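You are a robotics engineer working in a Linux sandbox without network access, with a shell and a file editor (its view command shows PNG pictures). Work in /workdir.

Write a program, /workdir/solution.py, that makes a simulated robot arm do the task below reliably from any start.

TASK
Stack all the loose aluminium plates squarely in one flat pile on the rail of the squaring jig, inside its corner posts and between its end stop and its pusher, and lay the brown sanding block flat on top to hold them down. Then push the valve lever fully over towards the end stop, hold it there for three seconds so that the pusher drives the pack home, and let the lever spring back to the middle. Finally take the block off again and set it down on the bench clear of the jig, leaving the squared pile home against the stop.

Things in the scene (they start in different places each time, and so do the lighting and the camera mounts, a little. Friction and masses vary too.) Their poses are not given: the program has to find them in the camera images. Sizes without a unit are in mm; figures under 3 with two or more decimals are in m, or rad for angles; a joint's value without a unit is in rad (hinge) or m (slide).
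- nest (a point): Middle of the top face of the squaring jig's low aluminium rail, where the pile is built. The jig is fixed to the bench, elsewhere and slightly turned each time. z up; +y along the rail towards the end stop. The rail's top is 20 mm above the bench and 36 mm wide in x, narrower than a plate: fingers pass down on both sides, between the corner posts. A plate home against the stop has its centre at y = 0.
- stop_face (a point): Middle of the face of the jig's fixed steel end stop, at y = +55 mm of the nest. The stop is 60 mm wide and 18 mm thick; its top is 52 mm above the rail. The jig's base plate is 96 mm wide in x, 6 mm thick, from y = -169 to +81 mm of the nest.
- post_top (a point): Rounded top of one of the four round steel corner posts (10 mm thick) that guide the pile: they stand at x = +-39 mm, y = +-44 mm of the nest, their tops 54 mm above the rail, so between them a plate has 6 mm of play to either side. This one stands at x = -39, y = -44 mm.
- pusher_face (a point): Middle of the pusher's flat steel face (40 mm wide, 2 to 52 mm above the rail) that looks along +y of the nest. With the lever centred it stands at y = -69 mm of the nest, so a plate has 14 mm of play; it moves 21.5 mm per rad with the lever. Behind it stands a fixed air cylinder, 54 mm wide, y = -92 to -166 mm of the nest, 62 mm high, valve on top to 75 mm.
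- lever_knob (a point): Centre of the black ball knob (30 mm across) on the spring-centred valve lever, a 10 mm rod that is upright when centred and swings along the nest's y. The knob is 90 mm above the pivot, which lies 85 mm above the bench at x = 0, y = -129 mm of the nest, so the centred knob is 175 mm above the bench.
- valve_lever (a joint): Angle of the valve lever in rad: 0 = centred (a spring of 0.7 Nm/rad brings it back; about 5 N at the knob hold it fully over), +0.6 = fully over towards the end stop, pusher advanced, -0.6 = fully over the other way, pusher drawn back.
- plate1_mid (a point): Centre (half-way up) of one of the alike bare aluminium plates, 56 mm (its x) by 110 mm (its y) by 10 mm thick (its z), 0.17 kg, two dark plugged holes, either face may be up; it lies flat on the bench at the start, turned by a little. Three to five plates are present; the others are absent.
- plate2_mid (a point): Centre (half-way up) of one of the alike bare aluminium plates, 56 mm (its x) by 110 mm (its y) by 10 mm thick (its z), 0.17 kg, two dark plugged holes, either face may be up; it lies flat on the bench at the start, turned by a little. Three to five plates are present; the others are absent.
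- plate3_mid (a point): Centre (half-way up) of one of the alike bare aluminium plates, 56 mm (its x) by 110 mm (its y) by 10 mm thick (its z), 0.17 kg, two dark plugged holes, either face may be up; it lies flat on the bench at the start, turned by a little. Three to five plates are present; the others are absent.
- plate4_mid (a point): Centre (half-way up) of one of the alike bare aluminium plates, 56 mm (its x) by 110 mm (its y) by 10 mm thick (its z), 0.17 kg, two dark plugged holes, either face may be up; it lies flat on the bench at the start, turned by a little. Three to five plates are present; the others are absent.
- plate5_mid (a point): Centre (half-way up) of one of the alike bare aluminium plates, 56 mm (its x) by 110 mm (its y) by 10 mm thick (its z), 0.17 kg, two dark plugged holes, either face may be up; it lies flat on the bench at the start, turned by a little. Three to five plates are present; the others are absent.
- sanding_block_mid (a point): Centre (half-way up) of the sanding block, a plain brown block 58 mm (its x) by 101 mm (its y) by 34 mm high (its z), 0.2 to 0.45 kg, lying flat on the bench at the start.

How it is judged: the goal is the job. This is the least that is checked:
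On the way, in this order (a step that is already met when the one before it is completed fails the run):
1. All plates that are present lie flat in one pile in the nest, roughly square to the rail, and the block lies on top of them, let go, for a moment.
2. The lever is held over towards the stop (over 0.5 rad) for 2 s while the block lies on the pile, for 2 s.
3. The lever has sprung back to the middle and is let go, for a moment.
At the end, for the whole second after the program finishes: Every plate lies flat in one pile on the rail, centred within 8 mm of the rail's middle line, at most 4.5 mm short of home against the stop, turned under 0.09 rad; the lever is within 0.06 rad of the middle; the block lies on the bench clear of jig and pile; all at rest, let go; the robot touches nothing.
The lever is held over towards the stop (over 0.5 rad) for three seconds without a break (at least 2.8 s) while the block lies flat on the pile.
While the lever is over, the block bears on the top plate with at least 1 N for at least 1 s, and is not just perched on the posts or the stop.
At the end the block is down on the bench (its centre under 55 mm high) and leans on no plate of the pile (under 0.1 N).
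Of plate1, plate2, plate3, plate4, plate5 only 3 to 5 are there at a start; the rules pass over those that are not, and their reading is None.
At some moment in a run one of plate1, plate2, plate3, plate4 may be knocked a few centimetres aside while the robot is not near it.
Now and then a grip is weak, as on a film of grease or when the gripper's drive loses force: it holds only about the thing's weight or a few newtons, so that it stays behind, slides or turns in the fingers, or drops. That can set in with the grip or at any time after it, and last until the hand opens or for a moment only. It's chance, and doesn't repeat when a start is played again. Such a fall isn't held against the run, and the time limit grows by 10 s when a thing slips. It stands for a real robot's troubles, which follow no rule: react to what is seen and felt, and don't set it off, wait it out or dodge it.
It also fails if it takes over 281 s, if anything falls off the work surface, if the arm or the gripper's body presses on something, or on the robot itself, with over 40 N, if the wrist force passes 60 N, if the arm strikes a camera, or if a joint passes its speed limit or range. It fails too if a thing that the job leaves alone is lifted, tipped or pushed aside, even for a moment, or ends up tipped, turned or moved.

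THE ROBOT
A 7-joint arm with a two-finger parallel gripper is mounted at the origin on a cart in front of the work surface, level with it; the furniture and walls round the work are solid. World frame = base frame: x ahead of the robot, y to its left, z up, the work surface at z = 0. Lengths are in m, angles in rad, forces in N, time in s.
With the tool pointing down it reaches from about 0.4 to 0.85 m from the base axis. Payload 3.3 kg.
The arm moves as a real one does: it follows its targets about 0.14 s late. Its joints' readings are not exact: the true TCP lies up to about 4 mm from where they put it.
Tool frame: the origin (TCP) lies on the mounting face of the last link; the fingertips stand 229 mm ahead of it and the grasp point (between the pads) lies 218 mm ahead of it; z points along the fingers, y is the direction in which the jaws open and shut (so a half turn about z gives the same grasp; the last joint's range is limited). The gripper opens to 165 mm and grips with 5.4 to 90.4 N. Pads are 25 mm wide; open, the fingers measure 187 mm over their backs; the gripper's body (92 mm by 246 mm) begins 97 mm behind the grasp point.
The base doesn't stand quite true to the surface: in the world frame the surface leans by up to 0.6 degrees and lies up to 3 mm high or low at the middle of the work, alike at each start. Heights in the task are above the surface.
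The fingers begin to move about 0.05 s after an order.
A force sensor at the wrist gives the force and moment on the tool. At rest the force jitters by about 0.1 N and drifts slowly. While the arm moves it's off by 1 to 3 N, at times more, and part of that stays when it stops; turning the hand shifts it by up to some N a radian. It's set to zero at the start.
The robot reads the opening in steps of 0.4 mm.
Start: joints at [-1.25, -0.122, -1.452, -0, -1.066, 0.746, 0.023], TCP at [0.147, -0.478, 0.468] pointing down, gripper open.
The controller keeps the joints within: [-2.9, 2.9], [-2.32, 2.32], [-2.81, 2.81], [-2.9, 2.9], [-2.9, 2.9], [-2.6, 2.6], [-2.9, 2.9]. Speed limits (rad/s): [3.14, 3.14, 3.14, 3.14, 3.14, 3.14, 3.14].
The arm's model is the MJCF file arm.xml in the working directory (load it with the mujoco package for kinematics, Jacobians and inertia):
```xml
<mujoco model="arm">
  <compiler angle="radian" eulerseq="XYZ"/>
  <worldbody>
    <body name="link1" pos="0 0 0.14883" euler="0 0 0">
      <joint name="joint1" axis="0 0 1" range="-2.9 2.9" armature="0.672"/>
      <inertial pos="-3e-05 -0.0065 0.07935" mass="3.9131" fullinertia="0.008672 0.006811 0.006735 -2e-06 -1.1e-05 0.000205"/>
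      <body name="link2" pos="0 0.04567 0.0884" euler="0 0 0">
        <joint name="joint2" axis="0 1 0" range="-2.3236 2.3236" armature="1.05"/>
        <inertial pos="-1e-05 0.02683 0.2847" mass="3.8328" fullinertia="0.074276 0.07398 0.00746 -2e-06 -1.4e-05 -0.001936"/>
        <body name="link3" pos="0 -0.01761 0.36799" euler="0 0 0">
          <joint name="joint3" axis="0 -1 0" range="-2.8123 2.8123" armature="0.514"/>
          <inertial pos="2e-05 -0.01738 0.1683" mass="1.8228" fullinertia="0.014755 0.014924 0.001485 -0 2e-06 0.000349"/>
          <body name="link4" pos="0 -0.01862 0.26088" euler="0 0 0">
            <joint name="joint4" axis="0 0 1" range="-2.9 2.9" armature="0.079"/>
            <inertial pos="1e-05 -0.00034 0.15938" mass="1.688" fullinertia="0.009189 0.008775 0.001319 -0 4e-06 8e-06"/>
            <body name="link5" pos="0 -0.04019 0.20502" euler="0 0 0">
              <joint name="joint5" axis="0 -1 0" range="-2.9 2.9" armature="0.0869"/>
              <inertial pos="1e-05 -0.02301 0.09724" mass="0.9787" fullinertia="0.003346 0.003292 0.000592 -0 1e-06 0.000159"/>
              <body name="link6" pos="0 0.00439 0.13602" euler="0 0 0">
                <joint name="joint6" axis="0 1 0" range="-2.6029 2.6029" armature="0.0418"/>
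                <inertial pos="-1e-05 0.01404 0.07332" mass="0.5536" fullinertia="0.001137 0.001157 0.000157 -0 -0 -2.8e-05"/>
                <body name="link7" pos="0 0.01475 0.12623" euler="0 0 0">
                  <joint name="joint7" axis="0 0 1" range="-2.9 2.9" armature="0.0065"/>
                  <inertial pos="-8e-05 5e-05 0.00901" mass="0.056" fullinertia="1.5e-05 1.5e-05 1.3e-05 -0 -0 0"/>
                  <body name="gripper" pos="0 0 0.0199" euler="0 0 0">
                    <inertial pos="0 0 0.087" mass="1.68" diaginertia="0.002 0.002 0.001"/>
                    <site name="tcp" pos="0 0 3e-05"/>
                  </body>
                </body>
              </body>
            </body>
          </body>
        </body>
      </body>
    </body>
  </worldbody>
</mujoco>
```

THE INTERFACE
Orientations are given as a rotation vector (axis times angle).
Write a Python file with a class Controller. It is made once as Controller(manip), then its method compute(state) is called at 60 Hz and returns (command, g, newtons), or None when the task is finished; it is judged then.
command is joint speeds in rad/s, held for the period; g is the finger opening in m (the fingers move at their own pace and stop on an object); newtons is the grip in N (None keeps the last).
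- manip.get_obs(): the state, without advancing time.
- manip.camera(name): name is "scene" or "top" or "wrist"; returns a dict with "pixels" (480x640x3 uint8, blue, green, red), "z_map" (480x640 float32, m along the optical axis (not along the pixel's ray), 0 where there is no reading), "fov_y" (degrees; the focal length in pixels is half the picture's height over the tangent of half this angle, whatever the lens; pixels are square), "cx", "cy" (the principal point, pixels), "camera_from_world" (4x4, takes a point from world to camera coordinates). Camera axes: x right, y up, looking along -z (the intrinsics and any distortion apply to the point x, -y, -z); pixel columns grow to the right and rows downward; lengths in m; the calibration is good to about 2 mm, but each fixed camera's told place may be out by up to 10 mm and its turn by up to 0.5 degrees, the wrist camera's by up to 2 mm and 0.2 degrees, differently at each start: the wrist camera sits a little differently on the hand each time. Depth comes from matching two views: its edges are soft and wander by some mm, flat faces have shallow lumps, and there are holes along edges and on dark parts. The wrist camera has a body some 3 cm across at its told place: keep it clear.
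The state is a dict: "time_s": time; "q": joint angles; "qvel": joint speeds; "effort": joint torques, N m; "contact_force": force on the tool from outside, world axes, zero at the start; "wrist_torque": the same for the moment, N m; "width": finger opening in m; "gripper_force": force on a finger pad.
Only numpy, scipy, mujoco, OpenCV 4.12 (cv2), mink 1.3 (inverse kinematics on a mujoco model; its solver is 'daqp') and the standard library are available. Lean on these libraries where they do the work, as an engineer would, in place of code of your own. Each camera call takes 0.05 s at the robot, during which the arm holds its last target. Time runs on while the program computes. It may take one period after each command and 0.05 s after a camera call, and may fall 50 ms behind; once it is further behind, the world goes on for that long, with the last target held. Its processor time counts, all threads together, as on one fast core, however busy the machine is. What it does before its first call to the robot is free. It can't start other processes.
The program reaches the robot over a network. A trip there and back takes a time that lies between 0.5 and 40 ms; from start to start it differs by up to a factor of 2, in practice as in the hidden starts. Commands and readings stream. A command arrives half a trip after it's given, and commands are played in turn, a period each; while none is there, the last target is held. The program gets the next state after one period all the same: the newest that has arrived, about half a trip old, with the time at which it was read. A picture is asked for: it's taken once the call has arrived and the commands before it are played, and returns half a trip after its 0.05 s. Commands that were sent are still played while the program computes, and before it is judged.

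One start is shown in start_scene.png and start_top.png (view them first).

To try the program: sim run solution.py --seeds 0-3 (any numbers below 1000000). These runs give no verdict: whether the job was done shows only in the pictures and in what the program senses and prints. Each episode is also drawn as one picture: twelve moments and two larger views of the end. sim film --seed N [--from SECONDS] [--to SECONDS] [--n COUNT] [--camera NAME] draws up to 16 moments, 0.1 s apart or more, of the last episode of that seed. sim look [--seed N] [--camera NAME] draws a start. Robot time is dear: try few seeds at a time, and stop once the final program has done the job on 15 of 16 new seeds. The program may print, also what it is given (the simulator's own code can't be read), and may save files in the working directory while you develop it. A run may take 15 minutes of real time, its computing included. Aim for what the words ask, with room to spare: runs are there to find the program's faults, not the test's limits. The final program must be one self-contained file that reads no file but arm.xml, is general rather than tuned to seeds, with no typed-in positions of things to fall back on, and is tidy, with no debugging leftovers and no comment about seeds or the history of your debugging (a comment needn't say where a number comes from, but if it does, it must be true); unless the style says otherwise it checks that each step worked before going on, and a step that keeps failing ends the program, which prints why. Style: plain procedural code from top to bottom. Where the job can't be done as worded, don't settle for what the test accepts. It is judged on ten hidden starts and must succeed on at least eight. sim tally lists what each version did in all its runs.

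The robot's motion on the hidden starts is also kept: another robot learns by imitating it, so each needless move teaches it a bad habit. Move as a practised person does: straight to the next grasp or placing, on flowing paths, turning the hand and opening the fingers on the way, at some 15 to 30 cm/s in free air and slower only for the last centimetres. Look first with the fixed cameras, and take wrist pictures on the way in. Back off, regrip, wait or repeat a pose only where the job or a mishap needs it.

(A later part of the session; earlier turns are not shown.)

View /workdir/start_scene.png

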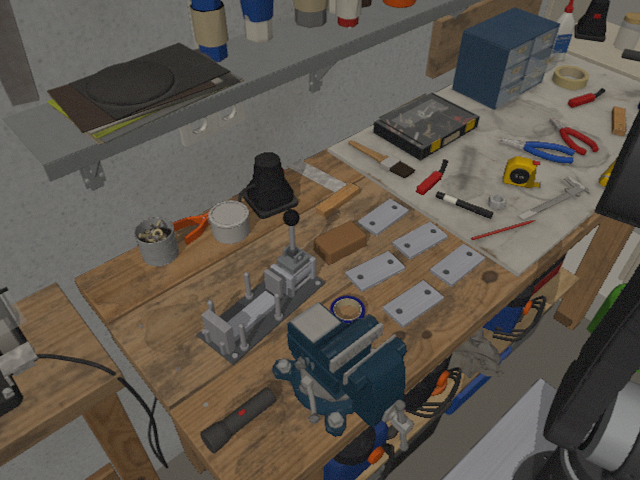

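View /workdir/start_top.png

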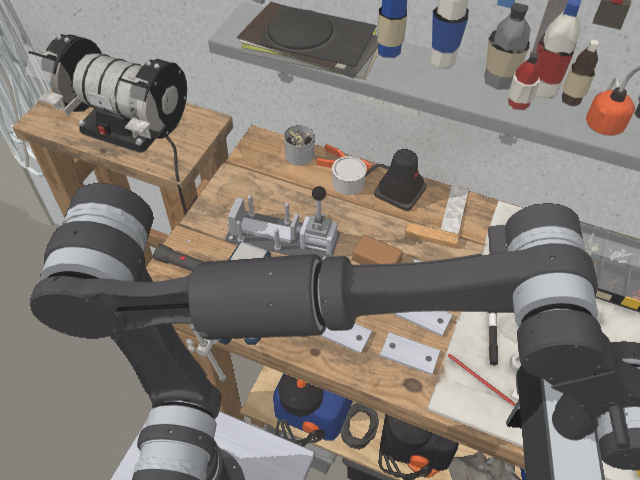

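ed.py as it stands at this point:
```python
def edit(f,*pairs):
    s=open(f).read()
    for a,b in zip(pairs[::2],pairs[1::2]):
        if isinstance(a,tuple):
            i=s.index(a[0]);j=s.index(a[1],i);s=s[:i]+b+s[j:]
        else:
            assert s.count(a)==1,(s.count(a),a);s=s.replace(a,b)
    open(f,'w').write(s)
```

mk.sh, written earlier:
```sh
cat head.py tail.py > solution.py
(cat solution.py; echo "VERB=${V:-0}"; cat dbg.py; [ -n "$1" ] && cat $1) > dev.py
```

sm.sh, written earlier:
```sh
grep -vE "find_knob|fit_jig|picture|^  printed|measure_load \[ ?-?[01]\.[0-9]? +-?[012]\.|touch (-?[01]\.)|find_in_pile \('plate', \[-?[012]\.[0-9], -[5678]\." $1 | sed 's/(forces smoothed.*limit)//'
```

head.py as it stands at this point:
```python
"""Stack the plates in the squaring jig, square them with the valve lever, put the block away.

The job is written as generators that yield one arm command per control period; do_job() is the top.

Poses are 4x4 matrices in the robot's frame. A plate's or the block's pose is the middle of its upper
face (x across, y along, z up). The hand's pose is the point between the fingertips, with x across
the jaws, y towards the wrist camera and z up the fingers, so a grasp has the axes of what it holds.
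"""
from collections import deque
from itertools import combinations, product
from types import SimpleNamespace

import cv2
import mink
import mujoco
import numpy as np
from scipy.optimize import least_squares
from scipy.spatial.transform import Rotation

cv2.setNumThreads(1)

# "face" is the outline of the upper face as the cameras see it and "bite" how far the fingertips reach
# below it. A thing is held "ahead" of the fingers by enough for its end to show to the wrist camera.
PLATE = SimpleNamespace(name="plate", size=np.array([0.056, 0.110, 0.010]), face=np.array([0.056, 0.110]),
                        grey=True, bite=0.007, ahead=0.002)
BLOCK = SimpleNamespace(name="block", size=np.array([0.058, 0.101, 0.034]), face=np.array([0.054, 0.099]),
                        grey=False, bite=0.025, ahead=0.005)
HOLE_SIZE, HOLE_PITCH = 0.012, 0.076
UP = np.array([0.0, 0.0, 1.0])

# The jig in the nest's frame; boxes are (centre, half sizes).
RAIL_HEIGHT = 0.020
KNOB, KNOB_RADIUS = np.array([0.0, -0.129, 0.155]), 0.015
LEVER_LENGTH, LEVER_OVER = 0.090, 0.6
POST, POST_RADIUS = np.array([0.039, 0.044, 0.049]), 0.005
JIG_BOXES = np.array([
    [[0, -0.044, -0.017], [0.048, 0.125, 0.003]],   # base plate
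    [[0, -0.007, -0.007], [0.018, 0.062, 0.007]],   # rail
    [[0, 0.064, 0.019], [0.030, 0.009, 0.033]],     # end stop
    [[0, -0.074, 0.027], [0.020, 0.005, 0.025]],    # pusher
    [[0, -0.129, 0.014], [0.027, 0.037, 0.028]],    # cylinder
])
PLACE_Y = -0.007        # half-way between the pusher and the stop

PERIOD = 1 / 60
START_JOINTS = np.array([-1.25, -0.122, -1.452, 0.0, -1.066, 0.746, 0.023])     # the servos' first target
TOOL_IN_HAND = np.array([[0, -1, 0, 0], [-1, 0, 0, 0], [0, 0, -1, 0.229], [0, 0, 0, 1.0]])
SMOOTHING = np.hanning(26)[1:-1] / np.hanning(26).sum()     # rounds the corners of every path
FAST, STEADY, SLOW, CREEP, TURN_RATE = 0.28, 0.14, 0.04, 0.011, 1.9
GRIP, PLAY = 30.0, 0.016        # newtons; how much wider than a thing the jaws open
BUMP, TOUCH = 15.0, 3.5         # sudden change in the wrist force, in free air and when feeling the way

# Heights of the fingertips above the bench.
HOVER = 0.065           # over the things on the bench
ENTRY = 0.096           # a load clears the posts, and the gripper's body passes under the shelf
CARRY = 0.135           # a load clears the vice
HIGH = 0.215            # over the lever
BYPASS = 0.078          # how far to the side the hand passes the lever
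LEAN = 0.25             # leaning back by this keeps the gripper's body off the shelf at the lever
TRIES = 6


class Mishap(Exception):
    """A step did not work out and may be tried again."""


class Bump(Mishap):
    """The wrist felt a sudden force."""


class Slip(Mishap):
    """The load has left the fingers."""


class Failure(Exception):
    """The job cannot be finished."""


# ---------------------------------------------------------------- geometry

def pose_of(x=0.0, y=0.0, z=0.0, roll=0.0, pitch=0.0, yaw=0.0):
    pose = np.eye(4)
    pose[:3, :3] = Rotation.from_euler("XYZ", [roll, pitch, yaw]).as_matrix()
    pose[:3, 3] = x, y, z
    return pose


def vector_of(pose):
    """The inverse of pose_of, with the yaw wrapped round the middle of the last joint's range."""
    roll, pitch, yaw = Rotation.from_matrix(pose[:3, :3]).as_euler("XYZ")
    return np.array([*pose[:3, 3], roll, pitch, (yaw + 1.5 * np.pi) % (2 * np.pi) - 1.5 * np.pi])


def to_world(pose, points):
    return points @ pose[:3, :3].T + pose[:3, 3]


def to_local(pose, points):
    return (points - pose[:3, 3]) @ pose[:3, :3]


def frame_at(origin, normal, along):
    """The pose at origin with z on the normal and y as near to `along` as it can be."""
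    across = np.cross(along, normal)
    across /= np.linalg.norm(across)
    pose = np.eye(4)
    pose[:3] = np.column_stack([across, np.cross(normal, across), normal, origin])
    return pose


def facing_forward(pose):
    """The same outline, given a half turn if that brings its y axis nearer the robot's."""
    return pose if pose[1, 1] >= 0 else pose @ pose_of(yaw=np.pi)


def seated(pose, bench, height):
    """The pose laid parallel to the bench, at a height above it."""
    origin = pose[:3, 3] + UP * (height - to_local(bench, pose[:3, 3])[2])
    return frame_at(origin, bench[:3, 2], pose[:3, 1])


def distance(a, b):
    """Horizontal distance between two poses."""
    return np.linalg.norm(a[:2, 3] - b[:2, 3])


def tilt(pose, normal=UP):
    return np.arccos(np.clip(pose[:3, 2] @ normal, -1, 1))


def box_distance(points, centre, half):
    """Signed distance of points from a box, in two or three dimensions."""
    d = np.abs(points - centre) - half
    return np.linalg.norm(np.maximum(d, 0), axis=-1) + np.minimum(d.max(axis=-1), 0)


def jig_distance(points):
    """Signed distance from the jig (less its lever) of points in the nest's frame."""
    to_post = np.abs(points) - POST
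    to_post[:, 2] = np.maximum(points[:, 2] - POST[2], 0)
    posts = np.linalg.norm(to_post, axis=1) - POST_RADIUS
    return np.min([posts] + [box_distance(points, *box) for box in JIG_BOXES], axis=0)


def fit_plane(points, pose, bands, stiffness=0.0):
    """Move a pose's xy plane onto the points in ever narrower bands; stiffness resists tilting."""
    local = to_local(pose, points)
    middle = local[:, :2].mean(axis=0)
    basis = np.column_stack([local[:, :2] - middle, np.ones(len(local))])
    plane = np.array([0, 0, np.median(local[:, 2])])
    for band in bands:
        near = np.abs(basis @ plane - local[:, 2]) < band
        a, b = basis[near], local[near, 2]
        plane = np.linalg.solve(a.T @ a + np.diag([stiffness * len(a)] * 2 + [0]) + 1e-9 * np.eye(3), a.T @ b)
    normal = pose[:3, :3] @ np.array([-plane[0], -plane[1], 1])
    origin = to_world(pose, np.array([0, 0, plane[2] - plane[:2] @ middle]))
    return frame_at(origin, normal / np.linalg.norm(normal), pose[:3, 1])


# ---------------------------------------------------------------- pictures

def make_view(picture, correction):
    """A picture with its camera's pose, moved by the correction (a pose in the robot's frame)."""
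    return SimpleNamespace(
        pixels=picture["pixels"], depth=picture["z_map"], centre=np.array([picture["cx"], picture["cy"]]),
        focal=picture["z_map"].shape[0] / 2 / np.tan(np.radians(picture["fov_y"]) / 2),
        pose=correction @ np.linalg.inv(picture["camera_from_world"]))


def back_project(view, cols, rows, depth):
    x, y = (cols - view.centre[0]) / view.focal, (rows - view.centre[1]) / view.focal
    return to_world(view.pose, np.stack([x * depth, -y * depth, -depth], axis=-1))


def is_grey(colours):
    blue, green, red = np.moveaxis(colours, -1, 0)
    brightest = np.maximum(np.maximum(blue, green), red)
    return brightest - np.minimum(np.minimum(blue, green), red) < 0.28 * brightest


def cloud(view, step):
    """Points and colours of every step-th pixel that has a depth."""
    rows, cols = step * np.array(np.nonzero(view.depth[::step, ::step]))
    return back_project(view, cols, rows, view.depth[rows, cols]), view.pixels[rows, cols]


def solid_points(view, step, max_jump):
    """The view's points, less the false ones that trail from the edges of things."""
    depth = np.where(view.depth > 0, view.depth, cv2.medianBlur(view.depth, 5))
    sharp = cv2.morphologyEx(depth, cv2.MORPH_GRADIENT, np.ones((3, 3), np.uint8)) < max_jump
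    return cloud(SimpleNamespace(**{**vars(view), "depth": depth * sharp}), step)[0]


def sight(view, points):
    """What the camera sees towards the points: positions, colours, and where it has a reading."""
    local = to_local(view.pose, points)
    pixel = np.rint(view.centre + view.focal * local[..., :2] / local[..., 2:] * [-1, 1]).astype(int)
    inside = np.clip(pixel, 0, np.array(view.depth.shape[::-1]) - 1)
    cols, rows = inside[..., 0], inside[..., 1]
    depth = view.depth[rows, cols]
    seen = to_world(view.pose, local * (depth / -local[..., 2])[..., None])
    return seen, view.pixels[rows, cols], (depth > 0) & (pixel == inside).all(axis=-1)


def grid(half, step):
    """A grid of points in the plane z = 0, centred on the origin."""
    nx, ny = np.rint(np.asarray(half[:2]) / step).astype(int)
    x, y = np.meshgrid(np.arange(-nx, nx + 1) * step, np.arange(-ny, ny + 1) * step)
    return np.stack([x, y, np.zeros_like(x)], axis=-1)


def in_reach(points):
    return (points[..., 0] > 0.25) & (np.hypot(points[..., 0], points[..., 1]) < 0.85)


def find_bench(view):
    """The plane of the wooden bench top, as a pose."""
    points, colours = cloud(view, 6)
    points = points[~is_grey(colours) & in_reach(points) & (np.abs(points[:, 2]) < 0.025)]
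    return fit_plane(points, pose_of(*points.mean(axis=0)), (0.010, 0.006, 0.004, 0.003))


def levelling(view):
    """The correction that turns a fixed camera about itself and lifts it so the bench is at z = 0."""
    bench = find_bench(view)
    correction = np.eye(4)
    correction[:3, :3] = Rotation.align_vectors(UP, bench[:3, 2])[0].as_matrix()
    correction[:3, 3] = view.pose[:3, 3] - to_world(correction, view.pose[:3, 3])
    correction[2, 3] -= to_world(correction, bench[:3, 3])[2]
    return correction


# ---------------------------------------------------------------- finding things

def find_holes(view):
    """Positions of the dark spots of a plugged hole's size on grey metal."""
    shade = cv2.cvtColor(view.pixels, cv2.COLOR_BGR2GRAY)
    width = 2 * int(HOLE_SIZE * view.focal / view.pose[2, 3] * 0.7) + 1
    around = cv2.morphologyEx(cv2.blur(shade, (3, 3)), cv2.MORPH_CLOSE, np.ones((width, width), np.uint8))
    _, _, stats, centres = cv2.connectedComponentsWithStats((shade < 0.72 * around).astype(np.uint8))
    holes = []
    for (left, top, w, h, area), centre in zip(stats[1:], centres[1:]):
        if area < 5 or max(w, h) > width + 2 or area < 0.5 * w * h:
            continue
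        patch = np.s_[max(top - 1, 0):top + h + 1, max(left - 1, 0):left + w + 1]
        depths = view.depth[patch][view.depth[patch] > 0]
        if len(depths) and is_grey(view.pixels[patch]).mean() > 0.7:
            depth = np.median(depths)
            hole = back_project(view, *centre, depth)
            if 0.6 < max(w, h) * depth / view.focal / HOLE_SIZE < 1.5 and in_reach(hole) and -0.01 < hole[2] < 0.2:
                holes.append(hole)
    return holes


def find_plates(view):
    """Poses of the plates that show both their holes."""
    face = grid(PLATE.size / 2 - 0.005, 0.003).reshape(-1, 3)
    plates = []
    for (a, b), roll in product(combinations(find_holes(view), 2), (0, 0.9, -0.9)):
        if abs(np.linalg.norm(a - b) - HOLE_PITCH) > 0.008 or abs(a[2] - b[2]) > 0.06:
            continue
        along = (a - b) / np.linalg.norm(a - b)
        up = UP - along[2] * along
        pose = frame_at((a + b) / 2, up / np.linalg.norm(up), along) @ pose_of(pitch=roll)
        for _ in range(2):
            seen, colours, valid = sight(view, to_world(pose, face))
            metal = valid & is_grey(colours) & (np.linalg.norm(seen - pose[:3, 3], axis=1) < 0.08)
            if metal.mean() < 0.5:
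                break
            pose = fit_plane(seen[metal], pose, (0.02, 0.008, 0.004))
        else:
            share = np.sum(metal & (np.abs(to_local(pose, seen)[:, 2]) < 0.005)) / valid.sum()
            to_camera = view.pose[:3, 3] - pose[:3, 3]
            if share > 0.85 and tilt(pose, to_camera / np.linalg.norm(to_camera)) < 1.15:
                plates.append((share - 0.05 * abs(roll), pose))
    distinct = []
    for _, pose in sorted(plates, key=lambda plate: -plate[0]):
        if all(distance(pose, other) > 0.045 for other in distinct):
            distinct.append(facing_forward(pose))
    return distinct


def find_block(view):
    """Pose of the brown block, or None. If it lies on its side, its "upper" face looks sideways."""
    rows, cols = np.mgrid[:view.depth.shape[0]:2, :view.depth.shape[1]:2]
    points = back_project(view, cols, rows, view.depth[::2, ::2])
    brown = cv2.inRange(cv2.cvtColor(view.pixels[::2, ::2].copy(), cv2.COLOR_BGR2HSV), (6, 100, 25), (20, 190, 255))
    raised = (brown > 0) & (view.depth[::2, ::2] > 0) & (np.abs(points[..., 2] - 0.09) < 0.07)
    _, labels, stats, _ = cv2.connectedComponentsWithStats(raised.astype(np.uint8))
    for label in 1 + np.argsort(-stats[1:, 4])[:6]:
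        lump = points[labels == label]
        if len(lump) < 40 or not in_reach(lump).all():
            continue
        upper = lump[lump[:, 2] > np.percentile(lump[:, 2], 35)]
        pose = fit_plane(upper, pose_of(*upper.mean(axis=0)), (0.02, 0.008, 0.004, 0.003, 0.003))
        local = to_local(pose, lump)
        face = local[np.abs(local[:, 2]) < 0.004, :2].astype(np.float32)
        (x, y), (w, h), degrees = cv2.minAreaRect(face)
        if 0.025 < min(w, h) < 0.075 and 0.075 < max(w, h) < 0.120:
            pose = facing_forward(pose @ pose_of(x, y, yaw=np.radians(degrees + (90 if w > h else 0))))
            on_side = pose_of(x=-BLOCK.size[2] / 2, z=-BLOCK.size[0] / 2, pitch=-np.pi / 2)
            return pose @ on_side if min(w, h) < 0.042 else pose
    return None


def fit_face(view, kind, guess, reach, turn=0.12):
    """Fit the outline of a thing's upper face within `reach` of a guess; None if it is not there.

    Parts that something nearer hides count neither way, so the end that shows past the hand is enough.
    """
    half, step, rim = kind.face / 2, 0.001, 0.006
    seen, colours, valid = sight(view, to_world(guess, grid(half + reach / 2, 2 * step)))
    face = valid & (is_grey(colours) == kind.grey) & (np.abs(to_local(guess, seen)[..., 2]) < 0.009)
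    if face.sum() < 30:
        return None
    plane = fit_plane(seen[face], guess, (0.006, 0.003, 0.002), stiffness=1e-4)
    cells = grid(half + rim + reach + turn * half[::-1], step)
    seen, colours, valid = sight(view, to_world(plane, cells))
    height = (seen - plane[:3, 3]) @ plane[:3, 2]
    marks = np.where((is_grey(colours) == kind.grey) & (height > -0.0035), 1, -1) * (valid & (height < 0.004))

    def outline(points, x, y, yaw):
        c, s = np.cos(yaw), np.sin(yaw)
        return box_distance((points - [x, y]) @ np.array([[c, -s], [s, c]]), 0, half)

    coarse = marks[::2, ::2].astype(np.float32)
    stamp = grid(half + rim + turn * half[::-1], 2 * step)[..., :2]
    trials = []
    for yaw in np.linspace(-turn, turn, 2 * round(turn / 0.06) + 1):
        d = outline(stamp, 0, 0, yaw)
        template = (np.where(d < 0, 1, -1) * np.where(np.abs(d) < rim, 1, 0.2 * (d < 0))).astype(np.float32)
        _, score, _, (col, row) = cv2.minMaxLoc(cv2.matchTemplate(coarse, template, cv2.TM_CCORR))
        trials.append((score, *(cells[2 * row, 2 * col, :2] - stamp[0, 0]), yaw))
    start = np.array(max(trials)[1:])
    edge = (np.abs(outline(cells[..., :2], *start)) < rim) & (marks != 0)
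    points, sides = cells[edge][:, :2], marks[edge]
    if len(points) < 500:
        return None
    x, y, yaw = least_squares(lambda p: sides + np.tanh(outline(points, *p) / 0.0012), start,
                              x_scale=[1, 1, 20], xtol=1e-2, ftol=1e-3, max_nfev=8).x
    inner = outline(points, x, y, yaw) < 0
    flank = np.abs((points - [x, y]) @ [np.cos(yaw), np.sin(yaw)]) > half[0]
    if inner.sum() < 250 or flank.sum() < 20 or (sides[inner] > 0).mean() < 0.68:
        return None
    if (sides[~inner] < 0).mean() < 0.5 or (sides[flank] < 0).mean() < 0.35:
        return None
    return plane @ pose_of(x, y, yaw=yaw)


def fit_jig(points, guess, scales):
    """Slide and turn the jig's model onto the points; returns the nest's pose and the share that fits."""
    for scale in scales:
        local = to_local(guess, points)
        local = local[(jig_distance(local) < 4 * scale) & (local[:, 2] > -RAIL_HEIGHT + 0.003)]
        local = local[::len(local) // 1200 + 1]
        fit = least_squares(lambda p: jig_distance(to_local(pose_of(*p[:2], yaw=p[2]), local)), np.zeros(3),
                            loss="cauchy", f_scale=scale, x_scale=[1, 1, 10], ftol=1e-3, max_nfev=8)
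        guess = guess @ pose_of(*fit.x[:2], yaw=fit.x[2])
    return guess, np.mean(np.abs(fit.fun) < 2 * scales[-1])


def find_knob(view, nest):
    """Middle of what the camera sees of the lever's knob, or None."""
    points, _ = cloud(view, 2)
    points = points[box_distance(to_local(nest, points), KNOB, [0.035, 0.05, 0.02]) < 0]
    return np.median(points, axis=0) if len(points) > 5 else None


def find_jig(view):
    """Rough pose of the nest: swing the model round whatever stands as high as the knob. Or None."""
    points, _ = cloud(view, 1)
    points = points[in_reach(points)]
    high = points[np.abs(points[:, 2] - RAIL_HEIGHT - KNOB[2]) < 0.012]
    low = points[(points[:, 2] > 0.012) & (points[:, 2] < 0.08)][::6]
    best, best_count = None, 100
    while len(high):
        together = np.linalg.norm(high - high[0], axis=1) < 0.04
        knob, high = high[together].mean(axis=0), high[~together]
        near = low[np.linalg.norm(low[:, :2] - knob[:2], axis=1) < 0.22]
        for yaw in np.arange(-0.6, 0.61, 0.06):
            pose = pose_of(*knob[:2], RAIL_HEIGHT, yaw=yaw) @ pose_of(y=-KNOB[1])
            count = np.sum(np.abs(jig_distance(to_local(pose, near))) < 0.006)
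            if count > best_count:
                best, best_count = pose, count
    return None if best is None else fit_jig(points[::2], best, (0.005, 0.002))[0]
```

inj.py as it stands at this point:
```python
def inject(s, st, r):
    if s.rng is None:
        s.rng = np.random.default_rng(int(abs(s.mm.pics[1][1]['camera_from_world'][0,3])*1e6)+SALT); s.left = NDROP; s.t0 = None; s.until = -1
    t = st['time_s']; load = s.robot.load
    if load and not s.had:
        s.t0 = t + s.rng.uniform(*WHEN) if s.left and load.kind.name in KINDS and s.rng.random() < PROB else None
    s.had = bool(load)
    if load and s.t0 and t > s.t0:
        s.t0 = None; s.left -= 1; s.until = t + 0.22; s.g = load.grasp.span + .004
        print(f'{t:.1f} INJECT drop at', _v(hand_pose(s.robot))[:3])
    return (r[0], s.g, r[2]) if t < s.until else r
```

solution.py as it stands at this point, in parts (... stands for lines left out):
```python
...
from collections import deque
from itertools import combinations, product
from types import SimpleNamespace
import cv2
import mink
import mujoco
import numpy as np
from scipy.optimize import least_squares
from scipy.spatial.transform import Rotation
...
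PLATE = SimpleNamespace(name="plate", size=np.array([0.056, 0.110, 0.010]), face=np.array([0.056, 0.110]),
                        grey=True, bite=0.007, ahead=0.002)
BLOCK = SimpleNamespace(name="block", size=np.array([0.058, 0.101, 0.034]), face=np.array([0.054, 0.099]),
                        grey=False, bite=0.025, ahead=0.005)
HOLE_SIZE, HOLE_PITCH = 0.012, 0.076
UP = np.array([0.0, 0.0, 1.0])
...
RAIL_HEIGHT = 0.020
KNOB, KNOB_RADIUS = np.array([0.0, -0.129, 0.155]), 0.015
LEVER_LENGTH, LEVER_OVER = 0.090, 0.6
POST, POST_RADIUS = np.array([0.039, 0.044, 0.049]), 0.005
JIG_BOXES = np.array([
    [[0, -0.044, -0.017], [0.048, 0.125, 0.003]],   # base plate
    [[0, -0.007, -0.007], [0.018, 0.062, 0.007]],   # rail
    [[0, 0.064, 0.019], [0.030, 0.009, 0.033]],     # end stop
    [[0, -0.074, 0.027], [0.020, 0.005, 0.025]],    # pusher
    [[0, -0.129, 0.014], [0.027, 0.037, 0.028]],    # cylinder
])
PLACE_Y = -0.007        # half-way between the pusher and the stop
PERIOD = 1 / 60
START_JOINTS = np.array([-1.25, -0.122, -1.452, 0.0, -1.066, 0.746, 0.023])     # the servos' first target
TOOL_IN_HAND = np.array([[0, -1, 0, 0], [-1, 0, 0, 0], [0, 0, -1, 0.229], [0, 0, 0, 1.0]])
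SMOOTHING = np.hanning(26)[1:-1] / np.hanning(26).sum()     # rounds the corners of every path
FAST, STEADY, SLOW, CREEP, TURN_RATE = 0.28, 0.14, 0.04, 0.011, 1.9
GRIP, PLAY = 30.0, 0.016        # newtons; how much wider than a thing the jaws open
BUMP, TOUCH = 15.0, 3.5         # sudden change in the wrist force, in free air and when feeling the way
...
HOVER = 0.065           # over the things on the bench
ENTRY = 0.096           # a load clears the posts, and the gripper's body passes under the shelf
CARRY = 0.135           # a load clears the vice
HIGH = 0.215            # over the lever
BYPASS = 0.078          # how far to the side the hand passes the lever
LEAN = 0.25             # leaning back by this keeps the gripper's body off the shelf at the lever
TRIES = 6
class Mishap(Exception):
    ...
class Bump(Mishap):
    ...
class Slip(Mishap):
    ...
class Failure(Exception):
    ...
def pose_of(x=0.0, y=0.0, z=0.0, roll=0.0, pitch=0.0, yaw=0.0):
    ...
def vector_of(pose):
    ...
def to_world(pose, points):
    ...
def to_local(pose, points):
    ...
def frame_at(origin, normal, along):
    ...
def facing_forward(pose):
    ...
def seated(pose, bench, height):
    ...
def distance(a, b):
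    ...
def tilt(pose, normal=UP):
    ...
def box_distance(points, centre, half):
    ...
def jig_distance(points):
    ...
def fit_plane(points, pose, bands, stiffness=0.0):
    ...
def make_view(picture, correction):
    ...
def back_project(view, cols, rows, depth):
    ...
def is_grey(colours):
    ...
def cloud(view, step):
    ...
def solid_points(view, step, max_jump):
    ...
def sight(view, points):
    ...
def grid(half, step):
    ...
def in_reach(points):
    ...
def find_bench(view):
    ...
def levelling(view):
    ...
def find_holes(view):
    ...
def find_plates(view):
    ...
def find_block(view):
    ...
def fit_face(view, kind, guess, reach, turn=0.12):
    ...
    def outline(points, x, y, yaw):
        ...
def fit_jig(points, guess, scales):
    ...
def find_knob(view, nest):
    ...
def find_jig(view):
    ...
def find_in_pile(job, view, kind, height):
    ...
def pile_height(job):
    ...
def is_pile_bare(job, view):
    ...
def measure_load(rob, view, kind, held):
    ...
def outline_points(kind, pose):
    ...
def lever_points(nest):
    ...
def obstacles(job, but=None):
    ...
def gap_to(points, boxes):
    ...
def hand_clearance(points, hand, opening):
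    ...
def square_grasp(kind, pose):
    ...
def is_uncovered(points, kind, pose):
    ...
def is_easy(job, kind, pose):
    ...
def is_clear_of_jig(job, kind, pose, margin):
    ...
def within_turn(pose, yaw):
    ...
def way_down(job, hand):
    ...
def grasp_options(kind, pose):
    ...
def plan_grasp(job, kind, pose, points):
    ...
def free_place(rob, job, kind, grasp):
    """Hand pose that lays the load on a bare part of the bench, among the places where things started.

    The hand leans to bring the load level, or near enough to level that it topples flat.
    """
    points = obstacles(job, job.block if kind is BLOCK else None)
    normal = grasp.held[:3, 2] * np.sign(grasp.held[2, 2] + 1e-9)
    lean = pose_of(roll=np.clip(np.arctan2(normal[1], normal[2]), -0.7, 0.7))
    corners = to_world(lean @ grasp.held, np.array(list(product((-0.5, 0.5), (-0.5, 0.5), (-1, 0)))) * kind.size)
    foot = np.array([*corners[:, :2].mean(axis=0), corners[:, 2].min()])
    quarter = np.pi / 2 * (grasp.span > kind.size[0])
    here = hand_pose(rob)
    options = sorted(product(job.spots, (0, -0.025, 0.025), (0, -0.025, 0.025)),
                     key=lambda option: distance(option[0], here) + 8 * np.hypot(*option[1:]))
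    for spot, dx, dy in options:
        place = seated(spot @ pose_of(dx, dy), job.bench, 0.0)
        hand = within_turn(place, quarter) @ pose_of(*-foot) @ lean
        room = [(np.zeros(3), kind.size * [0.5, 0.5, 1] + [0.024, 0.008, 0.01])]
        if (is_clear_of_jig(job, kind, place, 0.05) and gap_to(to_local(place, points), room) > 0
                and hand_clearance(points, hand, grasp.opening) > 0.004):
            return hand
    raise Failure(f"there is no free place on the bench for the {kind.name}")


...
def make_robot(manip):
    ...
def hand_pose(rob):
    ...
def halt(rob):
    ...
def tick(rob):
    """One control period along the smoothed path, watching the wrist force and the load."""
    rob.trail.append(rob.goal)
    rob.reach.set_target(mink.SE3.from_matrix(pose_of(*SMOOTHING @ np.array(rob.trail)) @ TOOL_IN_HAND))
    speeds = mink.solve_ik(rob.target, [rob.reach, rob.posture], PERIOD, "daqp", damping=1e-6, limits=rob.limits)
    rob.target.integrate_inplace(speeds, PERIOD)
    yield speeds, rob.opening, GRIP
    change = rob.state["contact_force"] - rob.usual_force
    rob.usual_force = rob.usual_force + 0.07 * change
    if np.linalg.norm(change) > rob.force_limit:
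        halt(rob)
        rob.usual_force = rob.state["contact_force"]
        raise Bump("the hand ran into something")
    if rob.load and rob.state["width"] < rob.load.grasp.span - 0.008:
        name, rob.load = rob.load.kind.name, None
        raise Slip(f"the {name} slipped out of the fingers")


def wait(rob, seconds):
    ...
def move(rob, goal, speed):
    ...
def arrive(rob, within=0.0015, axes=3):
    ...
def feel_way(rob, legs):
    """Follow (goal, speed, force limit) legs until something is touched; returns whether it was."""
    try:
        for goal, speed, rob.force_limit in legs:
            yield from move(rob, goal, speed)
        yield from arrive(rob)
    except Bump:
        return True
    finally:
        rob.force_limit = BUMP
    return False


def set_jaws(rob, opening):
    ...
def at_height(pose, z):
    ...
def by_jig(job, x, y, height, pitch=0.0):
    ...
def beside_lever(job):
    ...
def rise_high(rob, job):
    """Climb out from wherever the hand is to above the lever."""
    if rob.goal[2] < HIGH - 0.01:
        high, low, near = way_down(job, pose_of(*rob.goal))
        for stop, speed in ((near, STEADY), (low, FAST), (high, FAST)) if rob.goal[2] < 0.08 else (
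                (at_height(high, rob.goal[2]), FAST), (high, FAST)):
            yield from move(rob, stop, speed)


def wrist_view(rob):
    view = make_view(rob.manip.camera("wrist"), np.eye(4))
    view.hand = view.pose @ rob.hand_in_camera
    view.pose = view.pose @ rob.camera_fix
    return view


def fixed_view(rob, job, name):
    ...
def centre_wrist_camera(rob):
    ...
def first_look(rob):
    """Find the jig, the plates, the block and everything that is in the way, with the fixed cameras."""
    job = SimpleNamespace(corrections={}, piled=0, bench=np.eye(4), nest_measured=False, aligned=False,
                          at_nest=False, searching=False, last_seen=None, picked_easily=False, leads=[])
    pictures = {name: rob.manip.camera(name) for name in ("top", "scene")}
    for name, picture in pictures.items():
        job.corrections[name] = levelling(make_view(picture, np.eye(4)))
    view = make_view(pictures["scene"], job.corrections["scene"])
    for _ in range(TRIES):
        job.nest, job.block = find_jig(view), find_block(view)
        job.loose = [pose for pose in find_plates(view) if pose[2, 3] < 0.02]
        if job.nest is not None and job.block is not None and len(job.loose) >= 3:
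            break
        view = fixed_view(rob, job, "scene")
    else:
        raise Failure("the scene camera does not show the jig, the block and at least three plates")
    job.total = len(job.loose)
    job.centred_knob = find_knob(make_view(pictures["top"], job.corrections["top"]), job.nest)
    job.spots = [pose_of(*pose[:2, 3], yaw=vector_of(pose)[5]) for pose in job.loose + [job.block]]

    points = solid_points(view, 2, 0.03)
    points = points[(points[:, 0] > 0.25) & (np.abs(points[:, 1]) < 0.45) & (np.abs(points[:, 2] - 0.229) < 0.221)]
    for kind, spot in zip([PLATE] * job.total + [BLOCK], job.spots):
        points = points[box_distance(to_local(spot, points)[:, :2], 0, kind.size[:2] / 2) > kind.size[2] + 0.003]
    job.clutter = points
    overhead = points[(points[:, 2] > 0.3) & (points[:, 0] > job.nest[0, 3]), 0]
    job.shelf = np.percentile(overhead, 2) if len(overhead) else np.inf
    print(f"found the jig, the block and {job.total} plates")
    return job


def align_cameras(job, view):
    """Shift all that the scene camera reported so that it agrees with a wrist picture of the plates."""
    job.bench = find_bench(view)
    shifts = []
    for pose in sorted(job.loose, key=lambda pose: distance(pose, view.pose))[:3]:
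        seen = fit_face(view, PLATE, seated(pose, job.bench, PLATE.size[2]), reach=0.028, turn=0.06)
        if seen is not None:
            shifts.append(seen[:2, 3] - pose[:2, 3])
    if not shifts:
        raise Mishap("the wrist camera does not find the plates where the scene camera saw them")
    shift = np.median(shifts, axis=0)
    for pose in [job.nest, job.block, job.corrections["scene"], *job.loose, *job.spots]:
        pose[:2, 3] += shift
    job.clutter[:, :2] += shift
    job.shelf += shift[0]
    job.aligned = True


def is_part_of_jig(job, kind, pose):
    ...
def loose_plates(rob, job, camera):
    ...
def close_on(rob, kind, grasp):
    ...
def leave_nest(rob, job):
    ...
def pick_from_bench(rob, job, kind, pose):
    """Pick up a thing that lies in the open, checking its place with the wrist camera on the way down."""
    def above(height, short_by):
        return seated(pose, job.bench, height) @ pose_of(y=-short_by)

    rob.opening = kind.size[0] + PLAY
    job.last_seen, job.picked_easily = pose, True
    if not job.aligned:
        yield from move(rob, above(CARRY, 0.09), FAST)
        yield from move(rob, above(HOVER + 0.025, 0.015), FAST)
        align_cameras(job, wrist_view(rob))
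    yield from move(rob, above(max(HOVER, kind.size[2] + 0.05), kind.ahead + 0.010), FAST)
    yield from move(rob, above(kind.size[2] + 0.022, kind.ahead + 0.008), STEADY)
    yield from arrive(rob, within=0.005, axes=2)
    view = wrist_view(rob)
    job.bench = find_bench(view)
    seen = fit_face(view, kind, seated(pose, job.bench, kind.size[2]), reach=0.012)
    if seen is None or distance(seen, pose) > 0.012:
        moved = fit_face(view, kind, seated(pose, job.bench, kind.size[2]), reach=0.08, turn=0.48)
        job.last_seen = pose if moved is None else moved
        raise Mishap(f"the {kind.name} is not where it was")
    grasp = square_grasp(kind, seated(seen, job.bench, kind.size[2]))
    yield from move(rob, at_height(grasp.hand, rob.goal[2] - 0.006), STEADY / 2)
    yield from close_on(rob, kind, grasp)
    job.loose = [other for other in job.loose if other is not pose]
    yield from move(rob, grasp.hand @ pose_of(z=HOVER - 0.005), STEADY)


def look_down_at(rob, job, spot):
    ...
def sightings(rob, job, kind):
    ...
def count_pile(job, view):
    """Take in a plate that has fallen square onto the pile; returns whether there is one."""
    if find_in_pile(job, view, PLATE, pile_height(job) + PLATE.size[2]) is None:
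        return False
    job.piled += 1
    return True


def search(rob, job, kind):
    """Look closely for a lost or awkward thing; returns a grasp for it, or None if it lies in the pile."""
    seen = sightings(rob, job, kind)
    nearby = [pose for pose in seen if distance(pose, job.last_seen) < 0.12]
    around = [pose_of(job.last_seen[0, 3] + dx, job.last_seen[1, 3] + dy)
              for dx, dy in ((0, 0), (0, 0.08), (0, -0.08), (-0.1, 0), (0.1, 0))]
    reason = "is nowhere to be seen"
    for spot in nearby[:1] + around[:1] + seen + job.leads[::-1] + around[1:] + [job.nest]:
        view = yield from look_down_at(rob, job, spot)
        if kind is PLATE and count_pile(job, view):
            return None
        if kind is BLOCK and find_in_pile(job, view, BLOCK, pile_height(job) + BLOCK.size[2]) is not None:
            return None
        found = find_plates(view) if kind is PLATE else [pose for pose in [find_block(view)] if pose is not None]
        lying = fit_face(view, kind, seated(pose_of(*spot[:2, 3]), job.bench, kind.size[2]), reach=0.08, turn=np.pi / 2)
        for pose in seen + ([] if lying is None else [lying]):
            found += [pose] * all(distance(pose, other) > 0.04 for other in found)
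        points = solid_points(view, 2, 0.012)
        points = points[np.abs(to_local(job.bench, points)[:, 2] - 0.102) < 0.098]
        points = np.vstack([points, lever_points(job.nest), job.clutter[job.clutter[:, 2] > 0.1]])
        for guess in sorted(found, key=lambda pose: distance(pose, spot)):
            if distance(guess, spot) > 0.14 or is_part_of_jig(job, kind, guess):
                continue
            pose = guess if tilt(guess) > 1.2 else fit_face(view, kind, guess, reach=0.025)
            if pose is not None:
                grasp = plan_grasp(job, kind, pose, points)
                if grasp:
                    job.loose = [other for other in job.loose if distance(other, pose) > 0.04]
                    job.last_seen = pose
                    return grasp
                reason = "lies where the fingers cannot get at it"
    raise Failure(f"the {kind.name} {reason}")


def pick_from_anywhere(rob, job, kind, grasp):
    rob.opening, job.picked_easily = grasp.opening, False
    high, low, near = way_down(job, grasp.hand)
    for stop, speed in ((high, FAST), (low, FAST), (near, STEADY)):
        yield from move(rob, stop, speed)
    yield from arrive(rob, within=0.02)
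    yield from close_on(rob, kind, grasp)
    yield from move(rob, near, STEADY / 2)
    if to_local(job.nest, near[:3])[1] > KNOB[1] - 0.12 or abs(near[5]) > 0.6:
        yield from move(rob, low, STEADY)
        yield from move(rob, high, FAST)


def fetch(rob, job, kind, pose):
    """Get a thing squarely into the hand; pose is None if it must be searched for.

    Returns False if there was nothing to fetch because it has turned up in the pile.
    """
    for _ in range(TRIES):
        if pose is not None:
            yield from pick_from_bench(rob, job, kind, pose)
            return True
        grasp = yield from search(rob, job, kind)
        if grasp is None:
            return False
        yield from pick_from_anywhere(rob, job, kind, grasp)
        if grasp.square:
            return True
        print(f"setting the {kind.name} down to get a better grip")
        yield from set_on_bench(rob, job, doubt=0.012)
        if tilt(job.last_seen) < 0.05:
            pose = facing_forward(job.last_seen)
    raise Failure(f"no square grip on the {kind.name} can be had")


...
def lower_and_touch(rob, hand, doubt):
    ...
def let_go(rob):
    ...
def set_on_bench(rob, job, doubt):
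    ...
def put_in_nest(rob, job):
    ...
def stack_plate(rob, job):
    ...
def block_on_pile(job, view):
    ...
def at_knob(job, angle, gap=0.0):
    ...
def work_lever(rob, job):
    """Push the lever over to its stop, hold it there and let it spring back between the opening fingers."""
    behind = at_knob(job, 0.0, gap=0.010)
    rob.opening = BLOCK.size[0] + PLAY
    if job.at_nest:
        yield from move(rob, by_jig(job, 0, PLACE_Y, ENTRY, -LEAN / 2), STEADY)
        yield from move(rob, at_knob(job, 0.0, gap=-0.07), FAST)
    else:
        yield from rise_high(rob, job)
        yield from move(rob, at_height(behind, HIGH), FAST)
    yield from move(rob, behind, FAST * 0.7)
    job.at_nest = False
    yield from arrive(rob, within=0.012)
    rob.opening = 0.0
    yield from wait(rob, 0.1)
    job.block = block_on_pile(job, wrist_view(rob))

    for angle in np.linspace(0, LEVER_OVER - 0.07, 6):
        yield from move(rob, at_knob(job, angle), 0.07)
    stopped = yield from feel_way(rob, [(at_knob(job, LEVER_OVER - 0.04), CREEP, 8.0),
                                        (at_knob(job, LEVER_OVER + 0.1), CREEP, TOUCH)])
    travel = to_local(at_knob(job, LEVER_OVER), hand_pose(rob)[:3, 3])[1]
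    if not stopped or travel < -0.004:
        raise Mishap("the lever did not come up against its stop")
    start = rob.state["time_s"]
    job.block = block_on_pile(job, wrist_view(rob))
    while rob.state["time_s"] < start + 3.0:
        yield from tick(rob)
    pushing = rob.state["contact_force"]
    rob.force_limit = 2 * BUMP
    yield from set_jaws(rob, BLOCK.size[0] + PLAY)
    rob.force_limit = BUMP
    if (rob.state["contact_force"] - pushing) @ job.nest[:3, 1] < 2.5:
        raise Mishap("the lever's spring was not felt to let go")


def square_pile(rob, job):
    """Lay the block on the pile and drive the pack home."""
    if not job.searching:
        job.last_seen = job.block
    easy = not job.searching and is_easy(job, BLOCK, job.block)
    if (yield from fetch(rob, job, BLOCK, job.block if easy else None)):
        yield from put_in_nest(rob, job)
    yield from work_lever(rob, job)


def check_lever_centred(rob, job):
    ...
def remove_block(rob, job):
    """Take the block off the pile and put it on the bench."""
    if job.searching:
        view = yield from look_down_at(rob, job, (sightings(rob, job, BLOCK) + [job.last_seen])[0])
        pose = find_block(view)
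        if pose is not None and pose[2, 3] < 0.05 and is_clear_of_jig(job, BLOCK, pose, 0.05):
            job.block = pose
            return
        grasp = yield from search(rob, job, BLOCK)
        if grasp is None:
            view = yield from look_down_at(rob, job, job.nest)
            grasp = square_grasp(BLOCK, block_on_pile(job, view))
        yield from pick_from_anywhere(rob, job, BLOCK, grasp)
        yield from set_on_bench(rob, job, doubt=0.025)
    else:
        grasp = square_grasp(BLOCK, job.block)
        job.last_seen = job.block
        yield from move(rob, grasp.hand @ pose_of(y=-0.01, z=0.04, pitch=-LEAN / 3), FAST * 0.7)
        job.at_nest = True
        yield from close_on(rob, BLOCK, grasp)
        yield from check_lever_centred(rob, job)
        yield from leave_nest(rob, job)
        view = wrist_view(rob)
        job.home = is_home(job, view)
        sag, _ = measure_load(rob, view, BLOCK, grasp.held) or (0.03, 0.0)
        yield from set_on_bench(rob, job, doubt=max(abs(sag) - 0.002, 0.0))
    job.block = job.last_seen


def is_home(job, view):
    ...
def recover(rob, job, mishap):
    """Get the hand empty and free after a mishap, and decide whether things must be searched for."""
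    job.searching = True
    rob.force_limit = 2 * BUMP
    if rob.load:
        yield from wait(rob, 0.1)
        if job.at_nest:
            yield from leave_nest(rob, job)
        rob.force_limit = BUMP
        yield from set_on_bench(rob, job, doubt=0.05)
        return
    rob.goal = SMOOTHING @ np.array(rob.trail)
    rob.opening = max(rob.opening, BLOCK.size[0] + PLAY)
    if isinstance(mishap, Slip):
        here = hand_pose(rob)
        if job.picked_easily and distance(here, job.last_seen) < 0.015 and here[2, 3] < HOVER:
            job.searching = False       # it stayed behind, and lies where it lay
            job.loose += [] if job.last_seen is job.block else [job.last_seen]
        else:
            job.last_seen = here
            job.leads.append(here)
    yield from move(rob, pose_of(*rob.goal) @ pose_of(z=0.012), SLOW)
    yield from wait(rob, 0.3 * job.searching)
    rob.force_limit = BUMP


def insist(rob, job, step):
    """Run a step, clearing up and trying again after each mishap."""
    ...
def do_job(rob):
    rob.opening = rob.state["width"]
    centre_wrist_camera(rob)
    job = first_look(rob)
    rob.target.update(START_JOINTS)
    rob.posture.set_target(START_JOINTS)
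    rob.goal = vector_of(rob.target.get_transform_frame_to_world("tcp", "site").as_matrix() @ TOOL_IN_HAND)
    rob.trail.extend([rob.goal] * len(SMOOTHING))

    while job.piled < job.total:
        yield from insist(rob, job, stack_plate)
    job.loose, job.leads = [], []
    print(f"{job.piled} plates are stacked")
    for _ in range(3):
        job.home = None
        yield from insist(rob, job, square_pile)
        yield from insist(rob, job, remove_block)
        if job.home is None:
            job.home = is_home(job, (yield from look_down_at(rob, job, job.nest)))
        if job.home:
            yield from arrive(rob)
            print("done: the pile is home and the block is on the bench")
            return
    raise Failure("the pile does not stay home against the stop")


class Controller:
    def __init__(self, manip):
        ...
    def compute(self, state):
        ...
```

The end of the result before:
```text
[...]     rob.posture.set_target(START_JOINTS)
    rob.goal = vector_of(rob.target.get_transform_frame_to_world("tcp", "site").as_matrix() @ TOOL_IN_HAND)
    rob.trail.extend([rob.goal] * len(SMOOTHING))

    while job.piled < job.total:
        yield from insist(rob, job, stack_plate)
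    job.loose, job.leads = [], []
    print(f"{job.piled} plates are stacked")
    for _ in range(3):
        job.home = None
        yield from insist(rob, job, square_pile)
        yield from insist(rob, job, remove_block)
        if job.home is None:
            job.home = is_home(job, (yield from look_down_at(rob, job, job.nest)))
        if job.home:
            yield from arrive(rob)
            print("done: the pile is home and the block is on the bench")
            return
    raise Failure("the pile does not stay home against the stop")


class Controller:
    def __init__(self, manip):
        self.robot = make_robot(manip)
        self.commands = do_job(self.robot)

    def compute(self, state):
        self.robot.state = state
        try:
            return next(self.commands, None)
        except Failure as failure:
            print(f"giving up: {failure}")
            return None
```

```bash
cd /workdir; rm d/r_*; python - <<'E'
from ed import edit
edit('head.py',
('def find_knob','def find_jig'),'''def find_knob(view, around):
    """Middle of what the camera sees of the lever's knob near a point, or None."""
    points, _ = cloud(view, 2)
    for _ in range(2):
        near = points[box_distance(points, around, [0.045, 0.045, 0.02]) < 0]
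        if len(near) < 6:
            return None
        around = np.array([*np.median(near[:, :2], axis=0), around[2]])
    return around


''',
'if min(w, h) < 0.042 else pose','if min(w, h) < 0.042 and pose[2, 3] > 0.048 else pose',
'''    """The load has left the fingers."""
''','''    """The load has left the fingers."""

    def __init__(self, kind):
        super().__init__(f"the {kind.name} slipped out of the fingers")
        self.kind = kind
''')
edit('tail.py',
'kind.size * [0.5, 0.5, 1] + [0.024, 0.008, 0.01])]','[*(kind.size[:2] / 2 + [0.024, 0.008]), 0.1])]',
('        name, rob.load =','\n\ndef wait'),'''        kind, rob.load = rob.load.kind, None
        raise Slip(kind)
''',
('    if rob.goal[2] < HIGH - 0.01:','def wrist_view'),'''    if rob.goal[2] > HIGH - 0.01:
        return
    high, low, near = way_down(job, pose_of(*rob.goal))
    if rob.goal[2] < 0.08:
        yield from move(rob, near, STEADY)
    yield from move(rob, at_height(high, max(rob.goal[2], 0.08)), FAST)
    yield from move(rob, high, FAST)


''',
('    job = SimpleNamespace(corr','    pictures ='),'''    job = SimpleNamespace(
        corrections={},         # per fixed camera
        aligned=False,          # whether the scene camera has been squared with the wrist camera
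        nest_measured=False,    # whether the wrist camera has placed the jig
        bench=np.eye(4),        # as last seen by the wrist camera
        piled=0,
        home=None,              # whether the pile was seen home; None if not seen
        at_nest=False,          # whether the hand is at the nest rather than beyond the lever
        last_seen=None,         # where the thing being handled was last known to be
        plain_pick=False,       # whether it was taken there with the usual grasp
        searching=False,        # whether a mishap calls for a close look first
        leads=[])               # other places where a stray plate may lie
''',
'job.corrections["top"]), job.nest)','job.corrections["top"]), to_world(job.nest, KNOB))',
'''    for _ in range(TRIES):
        knob = find_knob(fixed_view(rob, job, "top"), job.nest)
        if job.centred_knob is None or knob is not None and abs(''','''    for _ in range(TRIES):
        knob = find_knob(fixed_view(rob, job, "top"), job.centred_knob)
        if knob is not None and abs(''',
'''        yield from check_lever_centred(rob, job)
''','''        if job.centred_knob is not None:
            yield from check_lever_centred(rob, job)
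''',
'''    job.bench = find_bench(view)
    return view
''','''    job.bench = find_bench(view)
    if not job.aligned:
        align_cameras(job, view)
    return view
''',
('def search','        points = solid_points(view, 2, 0.012)'),'''def candidates(job, view, kind, spot, seen):
    """Poses of the things of a kind near a spot in a wrist picture, nearest first; `seen` are hints."""
    found = find_plates(view) if kind is PLATE else [find_block(view)]
    flat = seated(pose_of(*spot[:2, 3]), job.bench, kind.size[2])
    found += [*seen, fit_face(view, kind, flat, reach=0.08, turn=np.pi / 2)]
    poses = []
    for guess in found:
        if guess is None or distance(guess, spot) > 0.14 or any(distance(guess, pose) < 0.04 for pose in poses):
            continue
        pose = guess if tilt(guess) > 1.2 else fit_face(view, kind, guess, reach=0.025)
        if pose is not None and not is_part_of_jig(job, kind, pose):
            poses.append(pose)
    return sorted(poses, key=lambda pose: distance(pose, spot))


def search(rob, job, kind, is_in_place):
    """Look closely for a lost or awkward thing; returns a grasp, or None if is_in_place(job, view) holds."""
    seen = sightings(rob, job, kind)
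    nearby = [pose for pose in seen if distance(pose, job.last_seen) < 0.12]
    around = [pose_of(job.last_seen[0, 3] + dx, job.last_seen[1, 3] + dy)
              for dx, dy in ((0, 0), (0, 0.08), (0, -0.08), (-0.1, 0), (0.1, 0))]
    reason = "is nowhere to be seen"
    for spot in nearby[:1] + around[:1] + seen + job.leads[::-1] + around[1:] + [job.nest]:
        view = yield from look_down_at(rob, job, spot)
        if is_in_place(job, view):
            return None
''',
('        for guess in sorted(found','    raise Failure(f"the {kind.name} {reason}'),'''        for pose in candidates(job, view, kind, spot, seen):
            grasp = plan_grasp(job, kind, pose, points)
            if grasp:
                job.loose = [other for other in job.loose if distance(other, pose) > 0.04]
                job.last_seen = pose
                return grasp
            reason = "lies where the fingers cannot get at it"
''',
'''    if to_local(job.nest, near[:3])[1] > KNOB[1] - 0.12 or abs(near[5]) > 0.6:
''','''    if not grasp.square or abs(near[5]) > 0.6 or to_local(job.nest, near[:3])[1] > KNOB[1] - 0.12:
''',
'grasp = yield from search(rob, job, kind)','grasp = yield from search(rob, job, kind, count_pile if kind is PLATE else is_block_on_pile)',
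'''def candidates''','''def is_block_on_pile(job, view):
    return find_in_pile(job, view, BLOCK, pile_height(job) + BLOCK.size[2]) is not None


def is_block_put_away(job, view):
    """Whether the block lies flat on the bench, clear of the jig; notes where."""
    pose = find_block(view)
    if pose is None or tilt(pose, job.bench[:3, 2]) > 0.08 or to_local(job.bench, pose[:3, 3])[2] > 0.038:
        return False
    job.last_seen = pose
    return is_clear_of_jig(job, BLOCK, pose, 0.04)


def candidates''',
'"""Take in a plate that has fallen square onto the pile; returns whether there is one."""','"""Count one more plate if the picture shows it square on the pile; returns whether it does."""',
('        view = yield from look_down_at(rob, job, (sightings','    else:\n        grasp = square_grasp(BLOCK, job.block)'),'''        job.home = None
        grasp = yield from search(rob, job, BLOCK, is_block_put_away)
        if grasp:
            yield from pick_from_anywhere(rob, job, BLOCK, grasp)
            yield from set_on_bench(rob, job, doubt=0.012)
''',
'''        job.last_seen = job.block
        yield from move(rob, grasp.hand @''','''        job.last_seen, job.picked_easily = job.block, True
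        yield from move(rob, grasp.hand @''',
('    if isinstance(mishap, Slip):','    rob.force_limit = BUMP\n\n\ndef insist'),'''    if isinstance(mishap, Slip):
        here = hand_pose(rob)
        if job.picked_easily and distance(here, job.last_seen) < 0.015 and here[2, 3] < job.last_seen[2, 3] + 0.04:
            job.searching = False       # it stayed behind, and lies where it lay
            if mishap.kind is PLATE:
                job.loose.append(job.last_seen)
            else:
                job.block = job.last_seen
        else:
            job.last_seen = here
            job.leads.append(here)
    if job.searching:
        yield from move(rob, pose_of(*rob.goal) @ pose_of(z=0.012), SLOW)
        yield from wait(rob, 0.3)       # for whatever fell to come to rest
''',
'''        job.home = None
        yield from insist(rob, job, square_pile)''','''        yield from insist(rob, job, square_pile)''',
'''    job.bench = find_bench(view)
    shifts = []''','''    job.bench = find_bench(view)
    shifts = []''',
'''    """Climb out from wherever the hand is to above the lever."""
    if rob.goal[2] > HIGH - 0.01:
        return
    high, low, near''','''    """Climb out from wherever the hand is to above the lever."""
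    if rob.goal[2] > HIGH - 0.01:
        return
    high, _, near''')
s=open('tail.py').read().replace('picked_easily','plain_pick');open('tail.py','w').write(s)
E
cat > i3.py <<'E'
_sq = square_pile; _done = []
def square_pile(rob, job):
    if not _done:
        _done.append(1)
        pose = seated(job.block, job.bench, .034)
        g = [g for c, g in grasp_options(BLOCK, pose) if g.span > .08][0]; g.opening = .125
        yield from rise_high(rob, job)
        yield from pick_from_anywhere(rob, job, BLOCK, g)
        h = pose_of(.47, -.2, .04, yaw=-np.pi/2) @ pose_of(roll=-1.15)
        yield from move(rob, at_height(h, .15), .15); yield from move(rob, h, .1); yield from arrive(rob); yield from let_go(rob)
        yield from move(rob, at_height(h, .15), .1); yield from move(rob, pose_of(.5, -.2, .2), .15)
        job.last_seen = pose_of(.47, -.2); raise Mishap('TEST block on its side')
    yield from _sq(rob, job)
E
sh mk.sh i3.py; sim run dev.py --seeds 7 > o.txt; sh sm.sh o.txt; grep picture o.txt; (echo "SALT=2;NDROP=4;WHEN=(.15,.5);KINDS=('block',);PROB=1"; sed 's/s.left and load/s.left and s.n%2==0 and load/; s/^    s.had = bool(load)/    s.n += bool(load and not s.had and load.kind is BLOCK); s.had = bool(load)/' inj.py) > i2.py; sh mk.sh i2.py; sim run dev.py --seeds 17 > o.txt; sh sm.sh o.txt
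```

```text
seed 7: stopped at 30.58 s: the arm or the gripper's body pressed on something with over 40 N (arm wrist2 on wall_shelf_c0) (30.58 s, 0.2 s of it while the program computed)
  peaks : {'wrist_N': 21.67, 'joint_speed': 0.49}
    found the jig, the block and 3 plates
      [7.60] touch 4.1
    3 plates are stacked
1 run
seed 7 drawn, picture: /workdir/pics/film_42_7.png
seed 17: ran (67.14 s, 0.33 s of it while the program computed)
  peaks : {'wrist_N': 12.87, 'joint_speed': 0.48}
    found the jig, the block and 5 plates
    5 plates are stacked
    40.3 INJECT drop at [602.8, -258.1, 7.5]
    40.6 s: the block slipped out of the fingers
      [44.58] measure_load [4.6 0.9] (4ms)
      [47.25] find_in_pile ('block', [-1.9, -7.1, 83.9, 8.9, -7.8, -5.9]) (12ms)
      [49.33] find_in_pile ('block', [-1.7, -0.0, 83.7, 1.1, -3.4, -2.6]) (16ms)
    54.9 INJECT drop at [594.4, 153.0, 79.7]
    55.2 s: the block slipped out of the fingers
      [56.80] plan_grasp ([576.6, 145.1, 105.4, -41.5, 20.6, -198.7], ([-0.0, 5.0, 25.0, -0.0, 0.0, 0.0], np.float64(0.07400000000000001), True)) (12ms)
      [65.58] find_in_pile ('plate', [-5.9, 3.2, 50.2, 0.8, -3.0, -4.1]) (16ms)
    done: the pile is home and the block is on the bench
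    log /workdir/d/r_175024.pkl
1 run
```

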